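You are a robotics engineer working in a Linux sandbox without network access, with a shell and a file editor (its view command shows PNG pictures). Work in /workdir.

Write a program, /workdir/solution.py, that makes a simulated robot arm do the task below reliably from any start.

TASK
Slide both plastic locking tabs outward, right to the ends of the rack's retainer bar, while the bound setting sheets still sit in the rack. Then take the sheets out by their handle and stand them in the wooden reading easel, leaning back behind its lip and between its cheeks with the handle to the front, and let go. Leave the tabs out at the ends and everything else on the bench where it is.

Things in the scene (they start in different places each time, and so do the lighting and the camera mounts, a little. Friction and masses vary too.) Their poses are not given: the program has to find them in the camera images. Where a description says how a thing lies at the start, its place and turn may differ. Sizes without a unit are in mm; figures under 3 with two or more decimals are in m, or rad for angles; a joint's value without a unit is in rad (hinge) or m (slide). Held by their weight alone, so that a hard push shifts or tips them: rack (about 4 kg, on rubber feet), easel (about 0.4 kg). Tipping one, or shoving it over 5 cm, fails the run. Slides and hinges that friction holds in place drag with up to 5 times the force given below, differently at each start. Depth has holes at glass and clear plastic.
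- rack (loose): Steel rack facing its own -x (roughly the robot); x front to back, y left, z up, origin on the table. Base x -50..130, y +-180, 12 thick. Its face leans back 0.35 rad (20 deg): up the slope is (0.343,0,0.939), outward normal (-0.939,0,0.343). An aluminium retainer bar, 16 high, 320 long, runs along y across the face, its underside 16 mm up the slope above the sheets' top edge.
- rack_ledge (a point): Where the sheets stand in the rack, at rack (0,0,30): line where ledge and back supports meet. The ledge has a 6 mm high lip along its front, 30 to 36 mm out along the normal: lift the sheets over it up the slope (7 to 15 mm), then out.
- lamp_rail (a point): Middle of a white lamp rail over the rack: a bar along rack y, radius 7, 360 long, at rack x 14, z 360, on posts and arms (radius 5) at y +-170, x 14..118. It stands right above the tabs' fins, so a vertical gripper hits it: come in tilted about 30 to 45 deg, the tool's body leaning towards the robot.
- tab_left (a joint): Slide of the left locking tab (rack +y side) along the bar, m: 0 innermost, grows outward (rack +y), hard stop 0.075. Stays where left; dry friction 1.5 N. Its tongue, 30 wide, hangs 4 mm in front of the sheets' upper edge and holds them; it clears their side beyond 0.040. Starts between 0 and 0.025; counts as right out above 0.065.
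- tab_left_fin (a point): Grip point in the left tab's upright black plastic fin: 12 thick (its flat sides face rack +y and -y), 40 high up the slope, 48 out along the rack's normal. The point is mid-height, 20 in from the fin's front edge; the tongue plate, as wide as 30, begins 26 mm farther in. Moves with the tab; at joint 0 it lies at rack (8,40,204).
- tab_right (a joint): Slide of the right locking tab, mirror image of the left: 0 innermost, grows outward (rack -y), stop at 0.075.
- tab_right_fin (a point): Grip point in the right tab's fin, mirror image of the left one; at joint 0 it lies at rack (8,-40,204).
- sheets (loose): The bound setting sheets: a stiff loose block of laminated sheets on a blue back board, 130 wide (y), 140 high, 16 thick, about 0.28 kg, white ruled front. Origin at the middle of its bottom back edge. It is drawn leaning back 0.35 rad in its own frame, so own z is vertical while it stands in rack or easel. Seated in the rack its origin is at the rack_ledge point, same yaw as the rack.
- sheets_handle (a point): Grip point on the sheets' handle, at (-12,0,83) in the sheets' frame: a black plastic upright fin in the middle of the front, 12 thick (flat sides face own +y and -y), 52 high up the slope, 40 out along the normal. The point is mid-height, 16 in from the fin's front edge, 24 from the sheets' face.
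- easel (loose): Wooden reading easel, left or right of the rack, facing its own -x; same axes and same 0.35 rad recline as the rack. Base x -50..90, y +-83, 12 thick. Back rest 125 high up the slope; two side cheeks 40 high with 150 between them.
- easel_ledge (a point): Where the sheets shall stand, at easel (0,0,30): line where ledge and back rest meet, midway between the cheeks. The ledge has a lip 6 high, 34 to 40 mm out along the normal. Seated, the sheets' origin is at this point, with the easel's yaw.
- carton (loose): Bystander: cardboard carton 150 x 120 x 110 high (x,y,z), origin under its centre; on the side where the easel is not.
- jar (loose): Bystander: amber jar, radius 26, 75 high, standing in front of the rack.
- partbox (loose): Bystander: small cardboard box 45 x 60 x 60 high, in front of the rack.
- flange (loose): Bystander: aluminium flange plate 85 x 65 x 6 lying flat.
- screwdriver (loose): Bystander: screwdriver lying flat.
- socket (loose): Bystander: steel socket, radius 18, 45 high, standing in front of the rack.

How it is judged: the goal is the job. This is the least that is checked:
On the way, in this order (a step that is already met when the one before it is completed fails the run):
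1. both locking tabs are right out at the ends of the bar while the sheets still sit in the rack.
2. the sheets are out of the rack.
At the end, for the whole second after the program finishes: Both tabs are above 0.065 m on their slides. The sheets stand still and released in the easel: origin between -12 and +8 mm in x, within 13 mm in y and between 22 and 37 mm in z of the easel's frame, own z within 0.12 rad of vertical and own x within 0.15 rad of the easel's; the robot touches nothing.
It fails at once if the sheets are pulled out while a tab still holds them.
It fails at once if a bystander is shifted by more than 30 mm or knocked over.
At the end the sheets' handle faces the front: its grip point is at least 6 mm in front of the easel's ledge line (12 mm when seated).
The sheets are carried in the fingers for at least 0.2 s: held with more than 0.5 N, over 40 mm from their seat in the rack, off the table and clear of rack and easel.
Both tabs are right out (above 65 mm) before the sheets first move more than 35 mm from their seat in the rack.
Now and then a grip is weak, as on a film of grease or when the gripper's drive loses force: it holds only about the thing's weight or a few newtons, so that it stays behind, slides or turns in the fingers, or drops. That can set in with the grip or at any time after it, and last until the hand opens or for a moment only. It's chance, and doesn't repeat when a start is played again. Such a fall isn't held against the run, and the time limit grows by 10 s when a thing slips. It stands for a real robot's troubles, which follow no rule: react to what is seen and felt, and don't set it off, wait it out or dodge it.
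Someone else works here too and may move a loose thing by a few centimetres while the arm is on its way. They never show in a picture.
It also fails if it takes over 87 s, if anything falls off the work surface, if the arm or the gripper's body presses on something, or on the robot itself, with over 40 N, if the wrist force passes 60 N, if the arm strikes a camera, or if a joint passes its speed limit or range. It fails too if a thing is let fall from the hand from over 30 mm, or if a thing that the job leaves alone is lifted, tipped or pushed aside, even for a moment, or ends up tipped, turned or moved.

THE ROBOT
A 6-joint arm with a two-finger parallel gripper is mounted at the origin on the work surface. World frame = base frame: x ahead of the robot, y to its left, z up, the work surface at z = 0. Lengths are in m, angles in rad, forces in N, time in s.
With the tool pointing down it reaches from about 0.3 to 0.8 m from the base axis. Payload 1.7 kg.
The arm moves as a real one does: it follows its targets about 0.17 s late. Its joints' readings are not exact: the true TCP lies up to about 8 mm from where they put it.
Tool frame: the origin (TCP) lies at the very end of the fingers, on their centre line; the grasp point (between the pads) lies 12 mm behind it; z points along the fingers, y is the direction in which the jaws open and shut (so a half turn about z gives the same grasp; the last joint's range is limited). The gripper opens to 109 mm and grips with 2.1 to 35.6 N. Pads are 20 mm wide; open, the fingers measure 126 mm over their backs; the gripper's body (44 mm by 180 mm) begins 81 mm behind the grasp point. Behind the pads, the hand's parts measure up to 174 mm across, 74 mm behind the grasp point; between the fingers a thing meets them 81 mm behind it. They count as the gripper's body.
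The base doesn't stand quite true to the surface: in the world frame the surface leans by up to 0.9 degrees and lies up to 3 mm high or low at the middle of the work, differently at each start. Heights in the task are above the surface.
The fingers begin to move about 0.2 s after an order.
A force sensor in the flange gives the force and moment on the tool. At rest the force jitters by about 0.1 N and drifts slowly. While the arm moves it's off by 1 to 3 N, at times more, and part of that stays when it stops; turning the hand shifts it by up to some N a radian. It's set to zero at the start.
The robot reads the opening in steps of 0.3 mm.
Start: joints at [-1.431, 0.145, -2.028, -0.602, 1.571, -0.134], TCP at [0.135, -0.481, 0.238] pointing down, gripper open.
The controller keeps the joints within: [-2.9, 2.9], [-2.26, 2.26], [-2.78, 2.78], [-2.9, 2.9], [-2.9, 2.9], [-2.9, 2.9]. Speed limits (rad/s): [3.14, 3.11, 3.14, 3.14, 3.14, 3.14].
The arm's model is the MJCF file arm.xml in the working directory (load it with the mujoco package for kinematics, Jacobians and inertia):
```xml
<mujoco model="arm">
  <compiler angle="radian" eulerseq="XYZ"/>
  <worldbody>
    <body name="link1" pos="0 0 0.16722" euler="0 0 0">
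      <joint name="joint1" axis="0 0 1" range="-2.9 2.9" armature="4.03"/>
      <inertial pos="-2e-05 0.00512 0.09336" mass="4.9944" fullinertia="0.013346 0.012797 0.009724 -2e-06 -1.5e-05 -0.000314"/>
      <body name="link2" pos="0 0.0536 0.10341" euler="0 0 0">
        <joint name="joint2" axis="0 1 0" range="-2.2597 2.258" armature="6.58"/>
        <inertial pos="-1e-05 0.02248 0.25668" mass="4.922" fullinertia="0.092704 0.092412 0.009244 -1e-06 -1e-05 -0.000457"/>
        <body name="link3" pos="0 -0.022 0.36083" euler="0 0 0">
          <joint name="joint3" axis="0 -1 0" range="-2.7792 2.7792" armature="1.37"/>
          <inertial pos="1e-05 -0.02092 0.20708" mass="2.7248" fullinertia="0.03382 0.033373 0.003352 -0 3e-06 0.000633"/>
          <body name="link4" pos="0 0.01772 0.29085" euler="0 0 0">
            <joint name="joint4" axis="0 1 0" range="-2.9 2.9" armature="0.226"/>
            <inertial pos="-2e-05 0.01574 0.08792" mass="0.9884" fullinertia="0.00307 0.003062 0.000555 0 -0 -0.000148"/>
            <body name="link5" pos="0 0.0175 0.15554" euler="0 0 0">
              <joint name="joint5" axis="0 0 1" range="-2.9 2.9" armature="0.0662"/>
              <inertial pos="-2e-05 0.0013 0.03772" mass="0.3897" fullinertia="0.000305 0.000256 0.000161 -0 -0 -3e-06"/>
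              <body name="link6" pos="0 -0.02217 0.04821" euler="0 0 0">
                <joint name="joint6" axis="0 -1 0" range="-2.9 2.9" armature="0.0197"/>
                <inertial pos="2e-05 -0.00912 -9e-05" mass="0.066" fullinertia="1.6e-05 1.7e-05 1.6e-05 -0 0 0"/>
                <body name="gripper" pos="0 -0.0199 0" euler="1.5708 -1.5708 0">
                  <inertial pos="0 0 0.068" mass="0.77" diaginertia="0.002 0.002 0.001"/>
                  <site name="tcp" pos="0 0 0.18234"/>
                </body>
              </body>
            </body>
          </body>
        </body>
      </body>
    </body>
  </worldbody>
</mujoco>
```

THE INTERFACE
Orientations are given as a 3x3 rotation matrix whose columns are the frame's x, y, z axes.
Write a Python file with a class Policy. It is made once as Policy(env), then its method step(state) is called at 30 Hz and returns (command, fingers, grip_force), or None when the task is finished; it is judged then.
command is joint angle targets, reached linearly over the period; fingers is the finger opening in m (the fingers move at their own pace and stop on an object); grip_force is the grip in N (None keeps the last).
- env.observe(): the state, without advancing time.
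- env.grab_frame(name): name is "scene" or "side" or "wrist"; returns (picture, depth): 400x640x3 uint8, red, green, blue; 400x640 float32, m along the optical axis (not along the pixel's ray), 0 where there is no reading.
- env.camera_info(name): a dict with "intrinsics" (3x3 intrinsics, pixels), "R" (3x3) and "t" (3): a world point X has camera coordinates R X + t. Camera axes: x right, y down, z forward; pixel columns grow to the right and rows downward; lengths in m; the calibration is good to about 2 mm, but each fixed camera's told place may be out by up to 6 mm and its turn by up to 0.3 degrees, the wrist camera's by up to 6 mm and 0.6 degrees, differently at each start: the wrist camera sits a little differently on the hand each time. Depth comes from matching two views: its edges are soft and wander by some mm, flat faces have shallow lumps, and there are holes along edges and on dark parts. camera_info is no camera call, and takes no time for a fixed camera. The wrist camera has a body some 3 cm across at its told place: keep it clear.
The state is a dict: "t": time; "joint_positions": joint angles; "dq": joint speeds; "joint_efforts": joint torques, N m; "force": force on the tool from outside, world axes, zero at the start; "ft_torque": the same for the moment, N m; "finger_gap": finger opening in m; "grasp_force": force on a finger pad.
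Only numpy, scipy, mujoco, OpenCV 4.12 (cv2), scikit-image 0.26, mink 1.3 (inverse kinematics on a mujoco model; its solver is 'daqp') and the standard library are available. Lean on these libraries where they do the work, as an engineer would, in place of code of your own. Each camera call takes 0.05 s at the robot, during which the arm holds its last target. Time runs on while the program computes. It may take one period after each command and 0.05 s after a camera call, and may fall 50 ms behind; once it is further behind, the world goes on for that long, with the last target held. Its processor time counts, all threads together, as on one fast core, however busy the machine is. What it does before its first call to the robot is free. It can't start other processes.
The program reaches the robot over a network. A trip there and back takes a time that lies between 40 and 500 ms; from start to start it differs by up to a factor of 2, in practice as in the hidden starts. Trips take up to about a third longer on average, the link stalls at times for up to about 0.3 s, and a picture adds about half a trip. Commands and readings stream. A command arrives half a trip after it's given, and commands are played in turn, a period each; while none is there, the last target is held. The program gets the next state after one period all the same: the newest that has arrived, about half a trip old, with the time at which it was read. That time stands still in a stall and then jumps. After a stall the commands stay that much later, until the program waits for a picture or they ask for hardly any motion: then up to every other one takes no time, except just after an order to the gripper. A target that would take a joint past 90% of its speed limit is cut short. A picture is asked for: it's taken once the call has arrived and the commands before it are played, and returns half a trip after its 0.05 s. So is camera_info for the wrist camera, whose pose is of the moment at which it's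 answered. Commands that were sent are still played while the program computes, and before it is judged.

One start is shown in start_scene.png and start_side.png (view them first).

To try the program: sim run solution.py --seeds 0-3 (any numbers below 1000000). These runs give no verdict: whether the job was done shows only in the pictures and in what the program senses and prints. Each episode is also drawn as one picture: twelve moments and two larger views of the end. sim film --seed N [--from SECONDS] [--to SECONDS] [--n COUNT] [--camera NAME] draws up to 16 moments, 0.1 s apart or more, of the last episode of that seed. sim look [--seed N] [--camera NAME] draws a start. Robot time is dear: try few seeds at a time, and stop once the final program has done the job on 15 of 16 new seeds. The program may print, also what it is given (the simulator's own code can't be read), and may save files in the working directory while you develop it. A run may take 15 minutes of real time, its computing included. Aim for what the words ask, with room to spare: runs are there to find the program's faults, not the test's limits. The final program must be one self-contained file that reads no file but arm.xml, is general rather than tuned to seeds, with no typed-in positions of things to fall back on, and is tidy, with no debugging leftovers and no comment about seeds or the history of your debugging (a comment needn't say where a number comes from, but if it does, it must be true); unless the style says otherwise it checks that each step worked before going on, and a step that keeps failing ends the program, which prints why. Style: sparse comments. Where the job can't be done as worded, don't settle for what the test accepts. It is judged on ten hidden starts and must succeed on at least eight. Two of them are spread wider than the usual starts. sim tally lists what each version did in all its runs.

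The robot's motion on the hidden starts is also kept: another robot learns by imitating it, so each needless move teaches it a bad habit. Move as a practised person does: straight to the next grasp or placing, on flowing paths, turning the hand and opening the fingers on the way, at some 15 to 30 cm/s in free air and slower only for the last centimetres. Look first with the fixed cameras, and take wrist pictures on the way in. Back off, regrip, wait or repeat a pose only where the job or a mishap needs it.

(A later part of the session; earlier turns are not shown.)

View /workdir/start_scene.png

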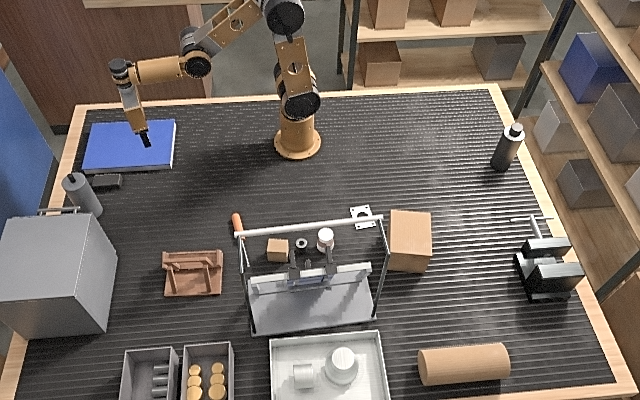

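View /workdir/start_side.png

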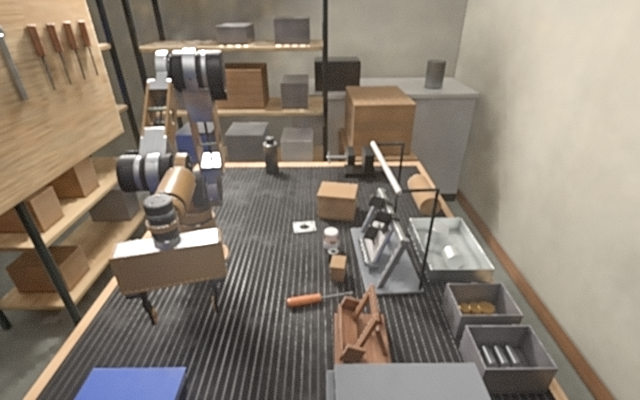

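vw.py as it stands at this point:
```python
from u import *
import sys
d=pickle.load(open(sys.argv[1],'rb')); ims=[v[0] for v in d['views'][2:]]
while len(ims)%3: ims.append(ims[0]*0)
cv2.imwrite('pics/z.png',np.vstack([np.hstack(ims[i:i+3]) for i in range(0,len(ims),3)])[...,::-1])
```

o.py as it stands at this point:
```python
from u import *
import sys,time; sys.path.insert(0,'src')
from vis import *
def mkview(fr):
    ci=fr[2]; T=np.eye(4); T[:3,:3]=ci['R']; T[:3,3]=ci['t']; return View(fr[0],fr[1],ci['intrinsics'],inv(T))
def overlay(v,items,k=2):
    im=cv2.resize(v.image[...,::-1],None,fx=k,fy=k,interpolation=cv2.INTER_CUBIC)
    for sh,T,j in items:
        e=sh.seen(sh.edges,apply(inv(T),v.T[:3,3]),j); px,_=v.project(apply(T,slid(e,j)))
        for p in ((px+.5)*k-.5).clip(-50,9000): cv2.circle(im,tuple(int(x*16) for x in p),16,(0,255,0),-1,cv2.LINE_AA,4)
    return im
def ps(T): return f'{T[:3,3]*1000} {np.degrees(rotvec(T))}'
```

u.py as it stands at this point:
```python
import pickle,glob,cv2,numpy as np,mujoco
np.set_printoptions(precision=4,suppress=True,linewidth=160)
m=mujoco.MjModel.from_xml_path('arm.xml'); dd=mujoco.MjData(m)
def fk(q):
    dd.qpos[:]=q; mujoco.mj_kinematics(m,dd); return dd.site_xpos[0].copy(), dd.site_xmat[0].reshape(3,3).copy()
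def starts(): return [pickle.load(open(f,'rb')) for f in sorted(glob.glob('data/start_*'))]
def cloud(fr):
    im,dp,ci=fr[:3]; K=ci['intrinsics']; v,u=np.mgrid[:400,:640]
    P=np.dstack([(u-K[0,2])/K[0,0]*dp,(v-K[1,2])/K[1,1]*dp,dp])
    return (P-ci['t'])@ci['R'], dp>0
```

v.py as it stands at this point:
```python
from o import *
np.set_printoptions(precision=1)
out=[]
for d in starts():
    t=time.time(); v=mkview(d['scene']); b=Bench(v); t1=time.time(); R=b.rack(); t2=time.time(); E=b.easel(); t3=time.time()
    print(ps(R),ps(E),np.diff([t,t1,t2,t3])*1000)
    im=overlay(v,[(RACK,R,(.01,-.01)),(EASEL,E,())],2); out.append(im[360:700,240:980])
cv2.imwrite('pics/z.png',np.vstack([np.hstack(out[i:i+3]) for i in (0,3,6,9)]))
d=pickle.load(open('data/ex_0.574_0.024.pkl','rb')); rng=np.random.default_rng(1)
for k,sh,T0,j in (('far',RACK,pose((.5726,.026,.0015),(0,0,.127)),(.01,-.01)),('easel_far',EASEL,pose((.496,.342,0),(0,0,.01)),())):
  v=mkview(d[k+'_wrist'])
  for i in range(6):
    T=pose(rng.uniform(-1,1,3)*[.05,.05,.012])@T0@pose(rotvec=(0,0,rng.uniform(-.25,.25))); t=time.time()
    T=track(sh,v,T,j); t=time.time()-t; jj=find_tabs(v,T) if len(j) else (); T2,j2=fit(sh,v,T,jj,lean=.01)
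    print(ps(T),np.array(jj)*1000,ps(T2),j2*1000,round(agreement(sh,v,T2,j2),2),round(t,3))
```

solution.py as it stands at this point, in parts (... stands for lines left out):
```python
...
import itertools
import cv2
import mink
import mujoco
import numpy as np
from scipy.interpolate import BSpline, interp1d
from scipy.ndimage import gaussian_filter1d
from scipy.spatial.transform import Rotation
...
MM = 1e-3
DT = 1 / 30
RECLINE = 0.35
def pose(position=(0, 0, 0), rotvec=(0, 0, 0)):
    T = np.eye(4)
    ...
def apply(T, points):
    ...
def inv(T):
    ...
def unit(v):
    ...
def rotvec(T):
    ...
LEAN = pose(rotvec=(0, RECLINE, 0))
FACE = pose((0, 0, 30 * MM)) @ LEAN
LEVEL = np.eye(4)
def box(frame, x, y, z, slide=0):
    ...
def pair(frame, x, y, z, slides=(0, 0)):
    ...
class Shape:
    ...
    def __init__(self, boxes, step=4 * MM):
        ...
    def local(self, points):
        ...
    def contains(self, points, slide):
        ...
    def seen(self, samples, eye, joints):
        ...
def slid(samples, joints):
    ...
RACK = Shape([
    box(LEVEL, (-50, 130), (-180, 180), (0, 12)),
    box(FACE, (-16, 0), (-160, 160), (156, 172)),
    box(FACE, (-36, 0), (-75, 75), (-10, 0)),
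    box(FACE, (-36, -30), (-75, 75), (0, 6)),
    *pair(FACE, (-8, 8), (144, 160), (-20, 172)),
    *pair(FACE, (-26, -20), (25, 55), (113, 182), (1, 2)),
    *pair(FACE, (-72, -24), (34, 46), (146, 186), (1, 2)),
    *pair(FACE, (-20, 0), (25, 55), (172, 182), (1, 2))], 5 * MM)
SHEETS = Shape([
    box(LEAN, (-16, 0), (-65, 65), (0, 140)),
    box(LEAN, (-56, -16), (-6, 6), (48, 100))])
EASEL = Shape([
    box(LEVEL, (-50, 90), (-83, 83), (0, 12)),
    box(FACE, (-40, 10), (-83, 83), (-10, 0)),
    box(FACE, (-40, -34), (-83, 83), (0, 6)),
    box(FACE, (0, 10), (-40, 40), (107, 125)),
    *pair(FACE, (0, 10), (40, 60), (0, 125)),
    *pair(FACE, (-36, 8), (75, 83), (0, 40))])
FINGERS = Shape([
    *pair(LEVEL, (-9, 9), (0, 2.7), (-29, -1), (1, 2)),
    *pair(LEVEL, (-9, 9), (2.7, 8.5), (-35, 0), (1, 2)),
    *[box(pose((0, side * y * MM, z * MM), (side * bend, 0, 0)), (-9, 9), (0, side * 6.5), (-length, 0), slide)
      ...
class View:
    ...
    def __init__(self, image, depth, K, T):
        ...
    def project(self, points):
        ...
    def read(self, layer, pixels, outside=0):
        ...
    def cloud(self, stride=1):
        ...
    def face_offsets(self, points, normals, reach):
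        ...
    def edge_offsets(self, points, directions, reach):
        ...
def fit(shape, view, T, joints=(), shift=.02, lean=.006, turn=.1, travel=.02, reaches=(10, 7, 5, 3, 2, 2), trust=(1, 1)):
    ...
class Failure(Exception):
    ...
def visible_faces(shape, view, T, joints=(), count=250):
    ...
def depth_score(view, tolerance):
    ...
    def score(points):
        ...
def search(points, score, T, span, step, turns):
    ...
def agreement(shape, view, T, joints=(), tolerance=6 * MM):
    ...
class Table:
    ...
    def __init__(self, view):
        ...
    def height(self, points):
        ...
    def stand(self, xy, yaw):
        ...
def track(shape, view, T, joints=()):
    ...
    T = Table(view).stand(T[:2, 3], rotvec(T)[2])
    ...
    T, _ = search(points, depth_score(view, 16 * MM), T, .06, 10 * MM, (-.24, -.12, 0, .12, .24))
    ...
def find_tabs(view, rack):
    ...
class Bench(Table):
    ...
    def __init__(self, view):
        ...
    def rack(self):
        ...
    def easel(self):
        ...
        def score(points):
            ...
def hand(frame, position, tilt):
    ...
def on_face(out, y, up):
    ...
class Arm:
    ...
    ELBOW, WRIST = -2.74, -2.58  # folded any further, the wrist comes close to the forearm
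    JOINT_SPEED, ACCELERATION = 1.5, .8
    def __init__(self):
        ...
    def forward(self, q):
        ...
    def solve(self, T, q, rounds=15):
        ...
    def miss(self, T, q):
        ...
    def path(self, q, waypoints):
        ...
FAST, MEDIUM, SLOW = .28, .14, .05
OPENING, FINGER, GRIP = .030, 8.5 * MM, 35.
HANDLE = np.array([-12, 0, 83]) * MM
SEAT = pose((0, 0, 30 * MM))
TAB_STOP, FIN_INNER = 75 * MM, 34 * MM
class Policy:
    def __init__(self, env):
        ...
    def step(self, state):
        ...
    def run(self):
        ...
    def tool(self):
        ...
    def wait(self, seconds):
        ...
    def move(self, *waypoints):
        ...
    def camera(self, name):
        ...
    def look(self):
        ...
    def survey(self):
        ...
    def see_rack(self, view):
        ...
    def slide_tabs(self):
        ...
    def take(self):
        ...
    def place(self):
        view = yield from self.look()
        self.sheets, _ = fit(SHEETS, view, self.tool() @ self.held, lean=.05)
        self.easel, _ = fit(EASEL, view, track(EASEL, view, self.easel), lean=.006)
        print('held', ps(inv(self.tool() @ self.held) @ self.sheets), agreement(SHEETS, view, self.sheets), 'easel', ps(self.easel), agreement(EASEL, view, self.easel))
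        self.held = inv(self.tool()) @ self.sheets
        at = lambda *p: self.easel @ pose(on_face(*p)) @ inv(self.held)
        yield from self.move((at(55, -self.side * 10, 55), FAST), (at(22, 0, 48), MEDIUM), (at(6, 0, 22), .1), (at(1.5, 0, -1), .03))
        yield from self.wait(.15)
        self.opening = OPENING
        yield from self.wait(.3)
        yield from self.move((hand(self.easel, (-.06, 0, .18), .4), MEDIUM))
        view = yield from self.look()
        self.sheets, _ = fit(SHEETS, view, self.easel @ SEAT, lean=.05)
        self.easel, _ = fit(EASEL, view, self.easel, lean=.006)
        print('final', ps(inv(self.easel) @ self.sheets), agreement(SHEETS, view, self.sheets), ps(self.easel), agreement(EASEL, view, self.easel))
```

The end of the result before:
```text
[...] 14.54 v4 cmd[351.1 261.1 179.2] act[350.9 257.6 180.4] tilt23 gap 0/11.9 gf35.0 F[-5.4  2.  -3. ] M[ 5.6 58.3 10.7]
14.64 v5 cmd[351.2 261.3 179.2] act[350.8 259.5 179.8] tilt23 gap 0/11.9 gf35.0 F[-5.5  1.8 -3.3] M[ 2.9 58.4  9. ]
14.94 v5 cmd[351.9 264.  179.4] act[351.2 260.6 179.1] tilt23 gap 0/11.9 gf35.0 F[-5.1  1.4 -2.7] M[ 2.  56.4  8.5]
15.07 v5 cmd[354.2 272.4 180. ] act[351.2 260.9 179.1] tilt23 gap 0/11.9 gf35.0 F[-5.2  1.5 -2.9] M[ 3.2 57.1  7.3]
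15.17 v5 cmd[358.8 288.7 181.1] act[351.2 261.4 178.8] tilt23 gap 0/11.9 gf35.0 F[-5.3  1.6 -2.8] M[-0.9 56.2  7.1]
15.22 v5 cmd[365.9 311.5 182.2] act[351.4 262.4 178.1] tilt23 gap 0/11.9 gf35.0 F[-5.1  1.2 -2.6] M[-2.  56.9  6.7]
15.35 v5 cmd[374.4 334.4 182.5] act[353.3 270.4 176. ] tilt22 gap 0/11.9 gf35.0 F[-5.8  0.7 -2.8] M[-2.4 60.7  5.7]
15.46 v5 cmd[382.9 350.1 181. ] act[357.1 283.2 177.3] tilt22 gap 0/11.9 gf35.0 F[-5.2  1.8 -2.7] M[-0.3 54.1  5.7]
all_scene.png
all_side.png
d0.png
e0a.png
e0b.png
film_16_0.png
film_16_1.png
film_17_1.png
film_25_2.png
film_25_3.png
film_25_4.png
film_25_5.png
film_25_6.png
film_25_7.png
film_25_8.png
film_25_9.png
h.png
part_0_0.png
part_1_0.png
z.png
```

```bash
cd /workdir; sim film --seed 4 --from 12.2 --to 13.8 --n 9 --camera wrist; sim film --seed 3 --from 15.3 --to 15.8 --n 2 --camera scene; python vw.py data/run_591_3.pkl; ls -t pics | head -3
```

View /workdir/pics/film_25_4.png

```text
picture: /workdir/pics/part_2_4.png
picture: /workdir/pics/part_3_3.png
z.png
part_3_3.png
part_2_4.png
```

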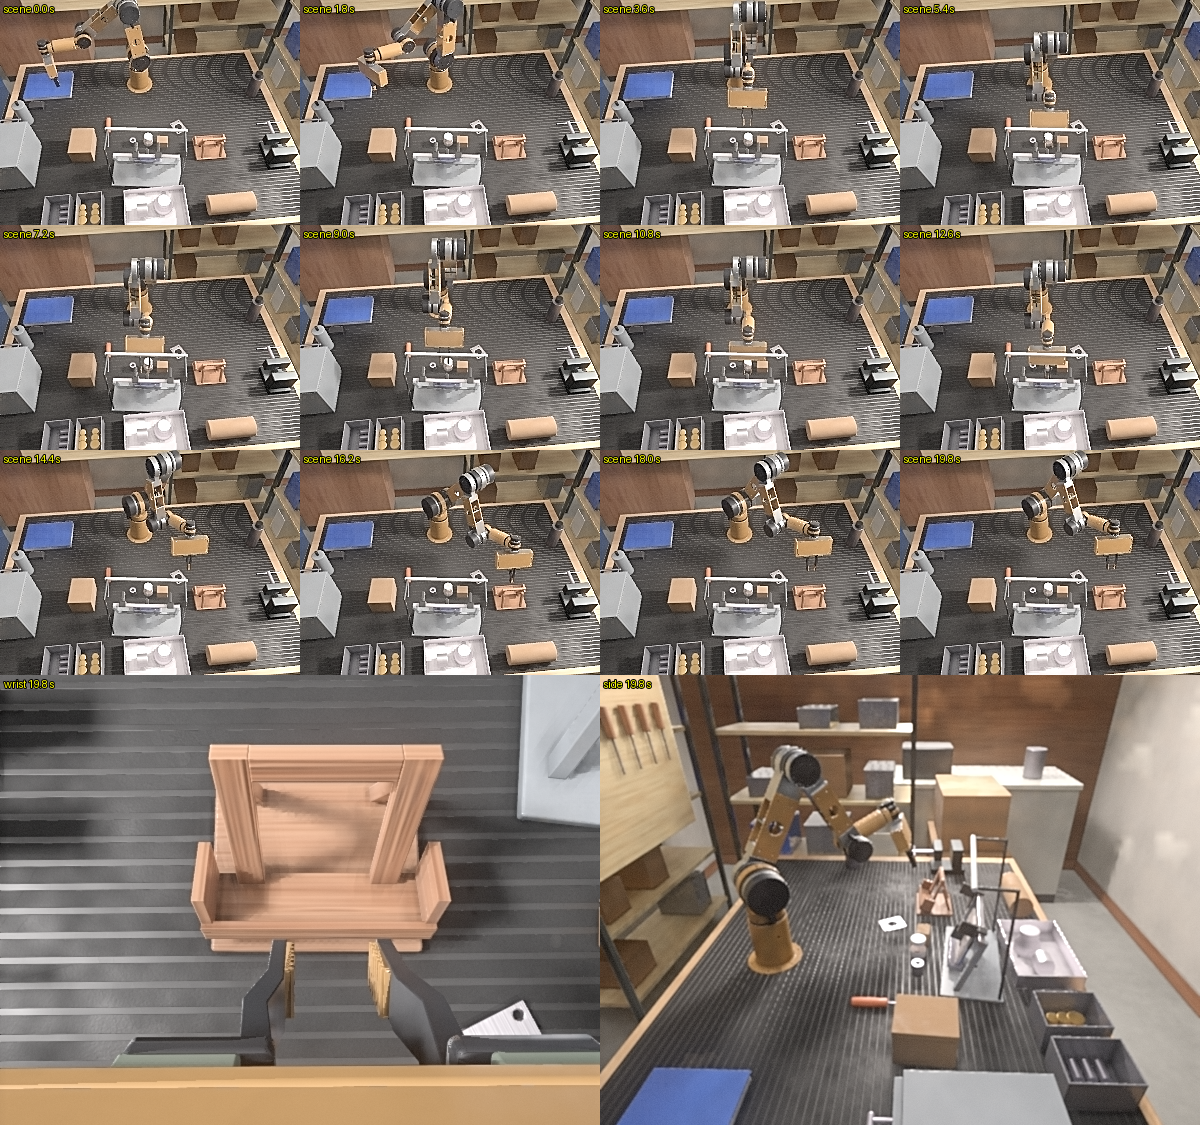

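```bash
cd /workdir; cp -r src src_v1; python - <<'E'
s=open('dev.py').read()
s=s.replace('''        yield from self.move((at(55, -self.side * 10, 55), FAST), (at(22, 0, 48), MEDIUM), (at(6, 0, 22), .1), (at(2, 0, 0), .03))''','XX')
a=s.index("        yield from self.move((at(55, -self.side"); b=s.index("\n\nimport pickle")
s=s[:a]+'''        yield from self.move((at(42, 0, 55), FAST))
        yield from self.wait(.3)
        View(*self.env.grab_frame("scene"), *self.camera("scene"))
        yield from self.look()
        pickle.dump(dict(views=VIEWS, held=self.held, easel=self.easel, tool=self.tool(), rack=self.rack), open(self.name.replace('run','hov'), 'wb'))
        yield from self.move((at(42, self.side*-120, 55), FAST))
        yield from self.look()
        pickle.dump(dict(views=VIEWS, held=self.held, easel=self.easel, tool=VIEWS[-2][3]@inv(self.mount), rack=self.rack), open(self.name.replace('run','hov'), 'wb'))
'''+s[b:]
open('hov.py','w').write(s)
E
sim run hov.py --seeds 6-9 | grep -v drawn
cat > v.py <<'E'
from o import *
out=[]
for f in sorted(glob.glob('data/hov_*')):
    d=pickle.load(open(f,'rb')); v=View(*d['views'][-3]); px,_=v.project(d['easel'][:3,3]); u,w=px.astype(int)
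    out.append(np.hstack([cv2.resize(v.image[w-60:w+40,u-60:u+60],None,fx=6,fy=6,interpolation=cv2.INTER_CUBIC),cv2.resize(d['views'][-2][0],(960,600))]))
cv2.imwrite('pics/z.png',np.vstack(out)[...,::-1])
E
python v.py
```

View /workdir/pics/z.png

```text
seed 6: ran (19.82 s, 0.28 s of it while the program computed)
  peaks (forces smoothed over 0.04 s; joint_speed as a share of its limit): {'wrist_N': 15.38, 'joint_speed': 0.35}
  printed:
    coarse [524.2 -20.5  -2.5] [ 0.1  0.3 -1.1] [ 407.6 -354.2   -1. ] [0.1 0.3 6.6] [ 0.6  2.6 -5.3] [ 0. -0. -0.]
    data/run_524_-20.pkl
    rack [530.5 -25.6   4.9] [ 0.5  0.1 -2.8] [  6.9 -22.2] [-0.3 -0.3 29. ] [-0.2 -0.1  0.2] 0.5611807846586963 0.578801141743722
    rack [529.4 -25.7   4.7] [ 0.6  0.2 -2.8] [ 74.6 -75. ] [-0.3 -0.  29. ] [0. 0. 0.] 0.620320755634584 0.7494281514917318
    grip 0.011911 34.997252225875854
    held [ 0.5  0.4 -0.5] [ 0.1 -0.1  0. ] 0.7723728225678061 easel [ 403.8 -356.6    5.1] [0.1 0.3 7.5] 0.26211546307682776
seed 7: ran (19.77 s, 0.28 s of it while the program computed)
  peaks (forces smoothed over 0.04 s; joint_speed as a share of its limit): {'wrist_N': 17.36, 'joint_speed': 0.46}
  printed:
    coarse [460.7  39.2  -3.3] [ 0.7 -0.1 -5.7] [409.8 368.7   1.3] [ 0.7 -0.2  0.4] [ 0.4 -0.9 -0.9] [-0.  -0.1 -0.1]
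    data/run_461_39.pkl
    rack [484.6  28.3   4.8] [ 0.8 -0.6 -5.5] [ -0.4 -21.9] [ 0.6 -0.5 29. ] [ 0.2 -0.4  0.1] 0.5589508669322444 0.5624685117593252
    rack [483.8  28.2   4.8] [ 1.  -0.5 -5.3] [ 75.3 -76.2] [ 0.3 -0.3 28.8] [-0.1 -0.2  0.1] 0.5587763791769685 0.7680513668782223
    grip 0.011911 14.266975075006485
    held [  2.8  -1.2 -14.1] [-0.6 -0.8 -1. ] -0.006344202221335756 easel [419.7 362.4   8.2] [ 1.1 -0.4 -5.4] 0.4667171207965638
seed 8: ran (20.11 s, 0.26 s of it while the program computed)
  peaks (forces smoothed over 0.04 s; joint_speed as a share of its limit): {'wrist_N': 15.78, 'joint_speed': 0.31}; upsets: ['easel was moved 16 mm at 16.0 s']
  printed:
    coarse [560.2  88.8   0. ] [-0.2  0.1  3.4] [ 478.  -292.8    2.3] [-0.2  0.1 -5.9] [-0.5 -1.3 -2.2] [-0.1 -0.1  0.2]
    data/run_560_89.pkl
    rack [561.6  82.3   3.3] [ 0.3 -0.4  4. ] [ 17.9 -21.7] [-0.1 -0.3 29. ] [-0.  -0.2 -0.1] 0.490730839446192 0.6004287461814237
    rack [559.8  81.6   2.5] [ 0.2 -0.2  4.1] [ 74.7 -75.3] [ 0.  -0.3 29.1] [-0.1 -0.   0.1] 0.619842054737041 0.737376542001642
    grip 0.011911 34.98957931995392
    held [-0.2  0.1 -0.1] [-0.   0.  -0.2] 0.755161214775987 easel [ 464.8 -308.7    3.3] [-0.2 -0.2 -6.4] 0.347297255058142
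seed 9: ran (19.72 s, 0.27 s of it while the program computed)
  peaks (forces smoothed over 0.04 s; joint_speed as a share of its limit): {'wrist_N': 10.93, 'joint_speed': 0.28}; upsets: ['easel was moved 22 mm at 15.6 s']
  printed:
    coarse [583.1  -6.8   2.2] [-0.   0.3  5.7] [ 439.2 -337.     2.9] [-0.   0.3 -9.2] [ 0.7  3.  -2.1] [-0. -0.  0.]
    data/run_583_-7.pkl
    rack [593.3 -15.1   2.3] [-0.  -0.4  4. ] [24.2 -3. ] [-0.5 -0.1 29.3] [-0.1  0.  -0.1] 0.5167910588516492 0.568427152783483
    rack [592.3 -15.1   2.4] [-0.1 -0.3  4. ] [ 74.5 -74.5] [-0.3  0.1 29.1] [0.1 0.1 0.3] 0.6048203596214855 0.7586918182412824
    grip 0.011911 34.99632775783539
    held [-0.5  0.5 -0.7] [-0.1 -0.1 -0.2] 0.736666904275082 easel [ 440.1 -347.     5.4] [ -0.5  -0.4 -10.8] 0.2693232879685453
4 run
```

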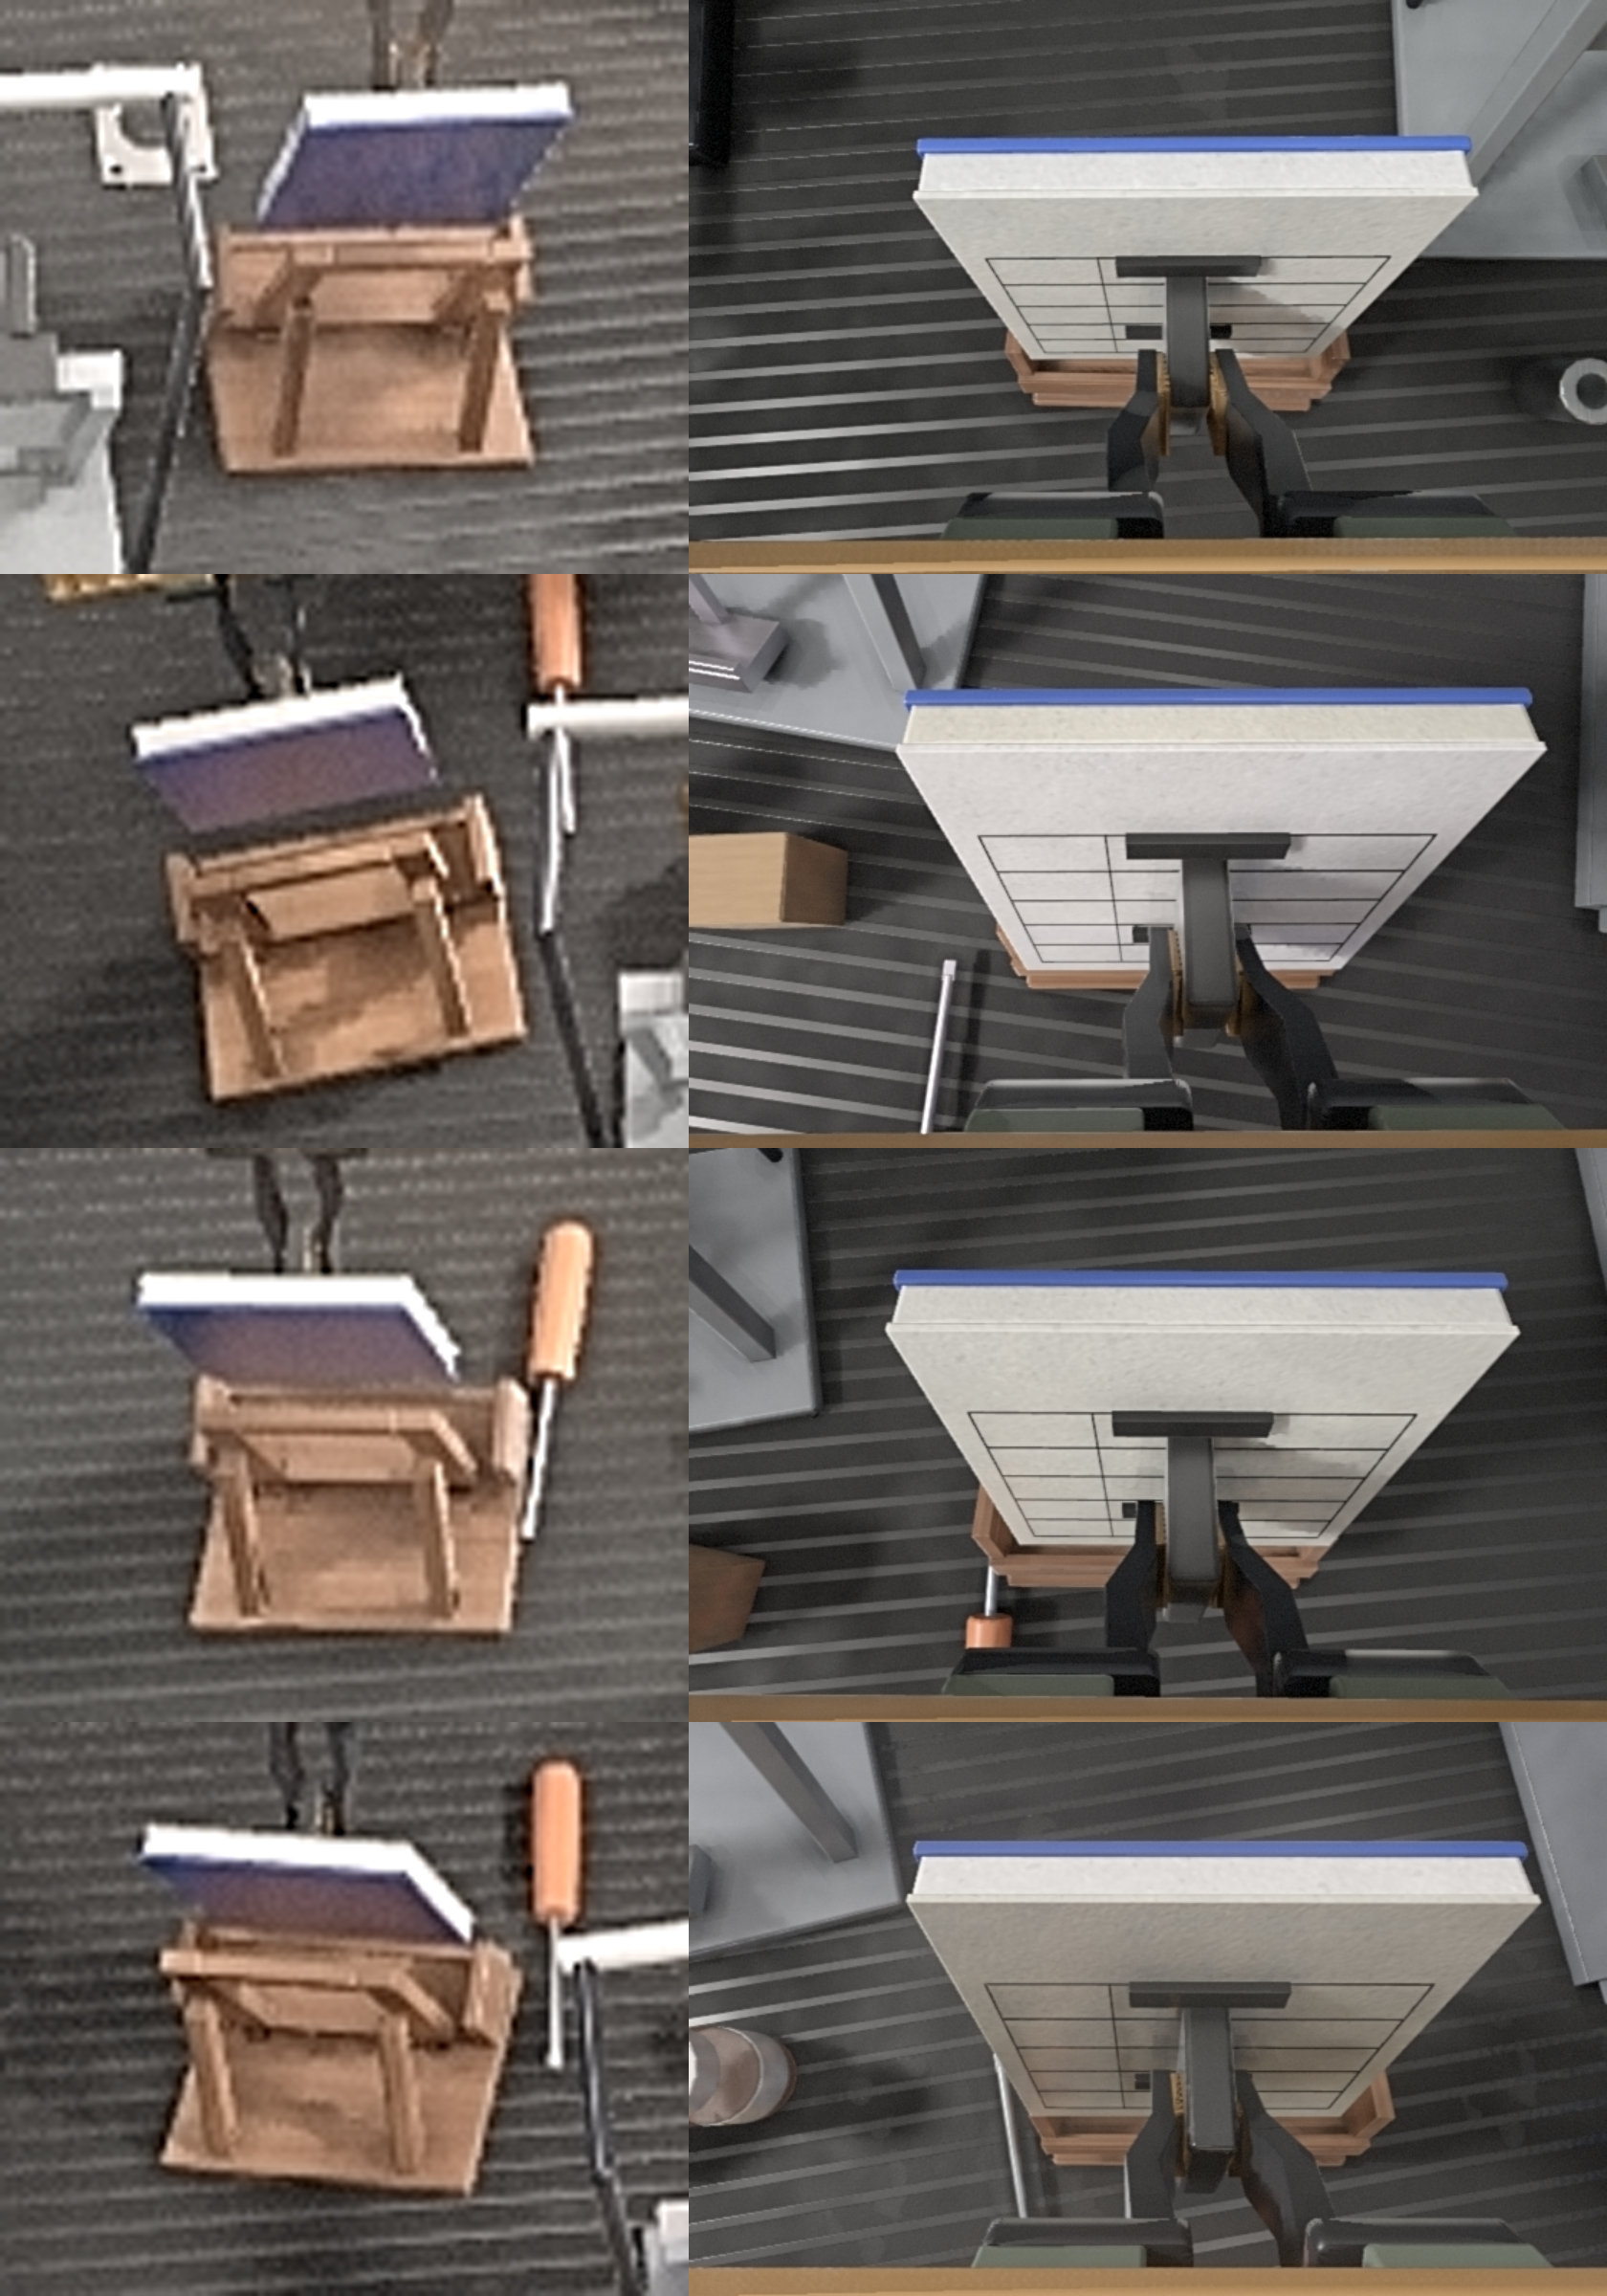

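```bash
cd /workdir; cat > v.py <<'E'
from o import *
import vis
np.set_printoptions(precision=1)
rng=np.random.default_rng(0)
def counts(shape,view,T,j=()):
    s=depth_score(view,.008)(apply(T,slid(visible_faces(shape,view,T,j,600),j))); return (s>.4).sum(),(s<-.5).sum()
def tr(view,T):
    T = Table(view).stand(T[:2, 3], rotvec(T)[2])
    points=visible_faces(EASEL,view,T,(),500)[:,:3]
    T, _ = search(points, depth_score(view, 16 * MM), T, .05, 10 * MM, (-.2, -.1, 0, .1, .2))
    T=search(points, depth_score(view, 10 * MM), T, 9 * MM, 3 * MM, np.linspace(-.09, .09, 7))[0]
    return fit(EASEL,view,T,lean=.003)[0]
for f in sorted(glob.glob('data/hov_*')):
    d=pickle.load(open(f,'rb')); v=View(*d['views'][-2]); G=tr(View(*d['views'][-1]),d['easel']); print(f,ps(G),ps(d['easel']))
    for i in range(4):
        T=tr(v,pose(rng.uniform(-1,1,3)*[.03,.03,.01])@G@pose(rotvec=(0,0,rng.uniform(-.15,.15)))); print('   ',ps(inv(G)@T),counts(EASEL,v,T))
truth={'570_27':(500.4,338.5,.2),'472_-103':(415.2,-448.4,-9),'502_-20':(458.9,-359.6,-.4),'591_3':(523.9,354.7,-.9),'519_-26':(421.1,-385,-7.4),'524_-20':(403.8,-356.7,7.4),'461_39':(419.6,362.8,-5.5),'560_89':(464.8,-308.6,-6.4),'583_-7':(440.1,-347.2,-10.7)}
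f0=vis.fit
for k,g in truth.items():
    d=pickle.load(open(f'data/run_{k}.pkl','rb')); b=Bench(View(*d['views'][0])); E=b.easel()
    vis.fit=lambda s,v,T,**k:(T,); E0=b.easel(); vis.fit=f0
    e=lambda T:np.r_[T[:2,3]*1000,np.degrees(rotvec(T)[2])]-g
    s=f'{k} edge{e(E)} mask{e(E0)}'
    for i in (2,3):
        v=View(*d['views'][i]); T=tr(v,E0); s+=f' look{e(T)} {tuple(map(int,counts(EASEL,v,T)))}'
    print(s)
E
python v.py
```

```text
data/hov_461_39.pkl [419.3 362.2   8.7] [ 1.2 -0.4 -5.7] [419.7 362.4   8.2] [ 1.1 -0.4 -5.4]
    [-1.4 -1.4 -0.8] [ 0.1  0.3 -0. ] (np.int64(96), np.int64(1))
    [-1.3 -1.4 -0.7] [ 0.  0. -0.] (np.int64(92), np.int64(1))
    [-1.4 -1.5 -0.8] [ 0.1  0.3 -0. ] (np.int64(96), np.int64(1))
    [-1.4 -1.3 -0.8] [ 0.1  0.2 -0. ] (np.int64(96), np.int64(1))
data/hov_524_-20.pkl [ 404.2 -355.6    5.4] [0.1 0.3 7.3] [ 403.8 -356.6    5.1] [0.1 0.3 7.5]
    [ 0.6 -0.6  1.4] [-0.   0.1  0.6] (np.int64(13), np.int64(3))
    [ 0.1 -0.6  1.2] [0. 0. 0.] (np.int64(13), np.int64(0))
    [ 0.1 -0.7  1.2] [0.1 0.  0. ] (np.int64(13), np.int64(3))
    [ 0.1 -0.6  1.2] [ 0.  0. -0.] (np.int64(10), np.int64(1))
data/hov_560_89.pkl [ 451.8 -298.6    3.1] [-0.1 -0.3 -6.5] [ 464.8 -308.7    3.3] [-0.2 -0.2 -6.4]
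    [4.2 0.5 0.2] [-0.1  0.   2.9] (np.int64(58), np.int64(4))
    [ 1.4 -0.3  0.3] [-0.1  0.   0.1] (np.int64(80), np.int64(1))
    [ 1.1 -0.4  0.3] [-0.1  0.  -0.2] (np.int64(78), np.int64(2))
    [4.9 0.7 0.1] [-0.1  0.   3.2] (np.int64(57), np.int64(2))
data/hov_583_-7.pkl [ 421.1 -357.     5.6] [ -0.5  -0.4 -10.7] [ 440.1 -347.     5.4] [ -0.5  -0.4 -10.8]
    [ 0.3 -0.5 -0.2] [-0.  0. -0.] (np.int64(75), np.int64(5))
    [ 0.4 -0.5 -0.2] [-0.   0.  -0.1] (np.int64(73), np.int64(4))
    [ 0.4 -0.5 -0.2] [-0.   0.  -0.1] (np.int64(73), np.int64(4))
    [ 0.3 -0.6 -0.2] [-0.1  0.1 -0.1] (np.int64(73), np.int64(4))
570_27 edge[-1.5 10.2  3.6] mask[ 0.7 10.3  5.5] look[ 2.2 -1.9  0.2] (262, 8) look[ 0.5 -2.4  0.2] (170, 0)
472_-103 edge[ 3.2 23.9  3.6] mask[ 5.1 25.2  3.3] look[-1.5  2.7 -0.1] (163, 1) look[-1.3  2.5  0.3] (56, 0)
502_-20 edge[-0.7  1.9  1.9] mask[-0.7 -2.   3.3] look[-0.3  3.1  0.9] (163, 0) look[-1.1  2.6  0.2] (84, 0)
591_3 edge[-12.9  -7.5   0.6] mask[-11.7  -9.9   0.9] look[ 1.7 -0.7  0.3] (122, 0) look[ 2.9 -0.6  0.1] (107, 0)
519_-26 edge[-0.7  0.7  1.8] mask[ 1.4 -2.7  1.7] look[-2.2  4.7  0.4] (91, 0) look[-3.4  4.  -0.1] (41, 0)
524_-20 edge[ 3.8  2.5 -0.8] mask[ 3.   0.5 -1.7] look[-0.8  5.8 -1.7] (74, 0) look[22.7  7.   1.4] (82, 12)
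461_39 edge[-9.8  5.9  5.9] mask[-9.9  7.9  5.5] look[ 1.8 -0.9 -0.1] (260, 4) look[ 2.3 -0.9 -0.7] (191, 0)
560_89 edge[13.2 15.8  0.5] mask[16.7 17.2  0.7] look[47.8 -2.  -2.6] (37, 0) look[51.3 21.7  7. ] (28, 0)
583_-7 edge[-0.9 10.2  1.5] mask[0.1 7.  2.1] look[ 58.  -37.6 -10.7] (22, 6) look[10.8 -0.9  2.6] (40, 0)
```

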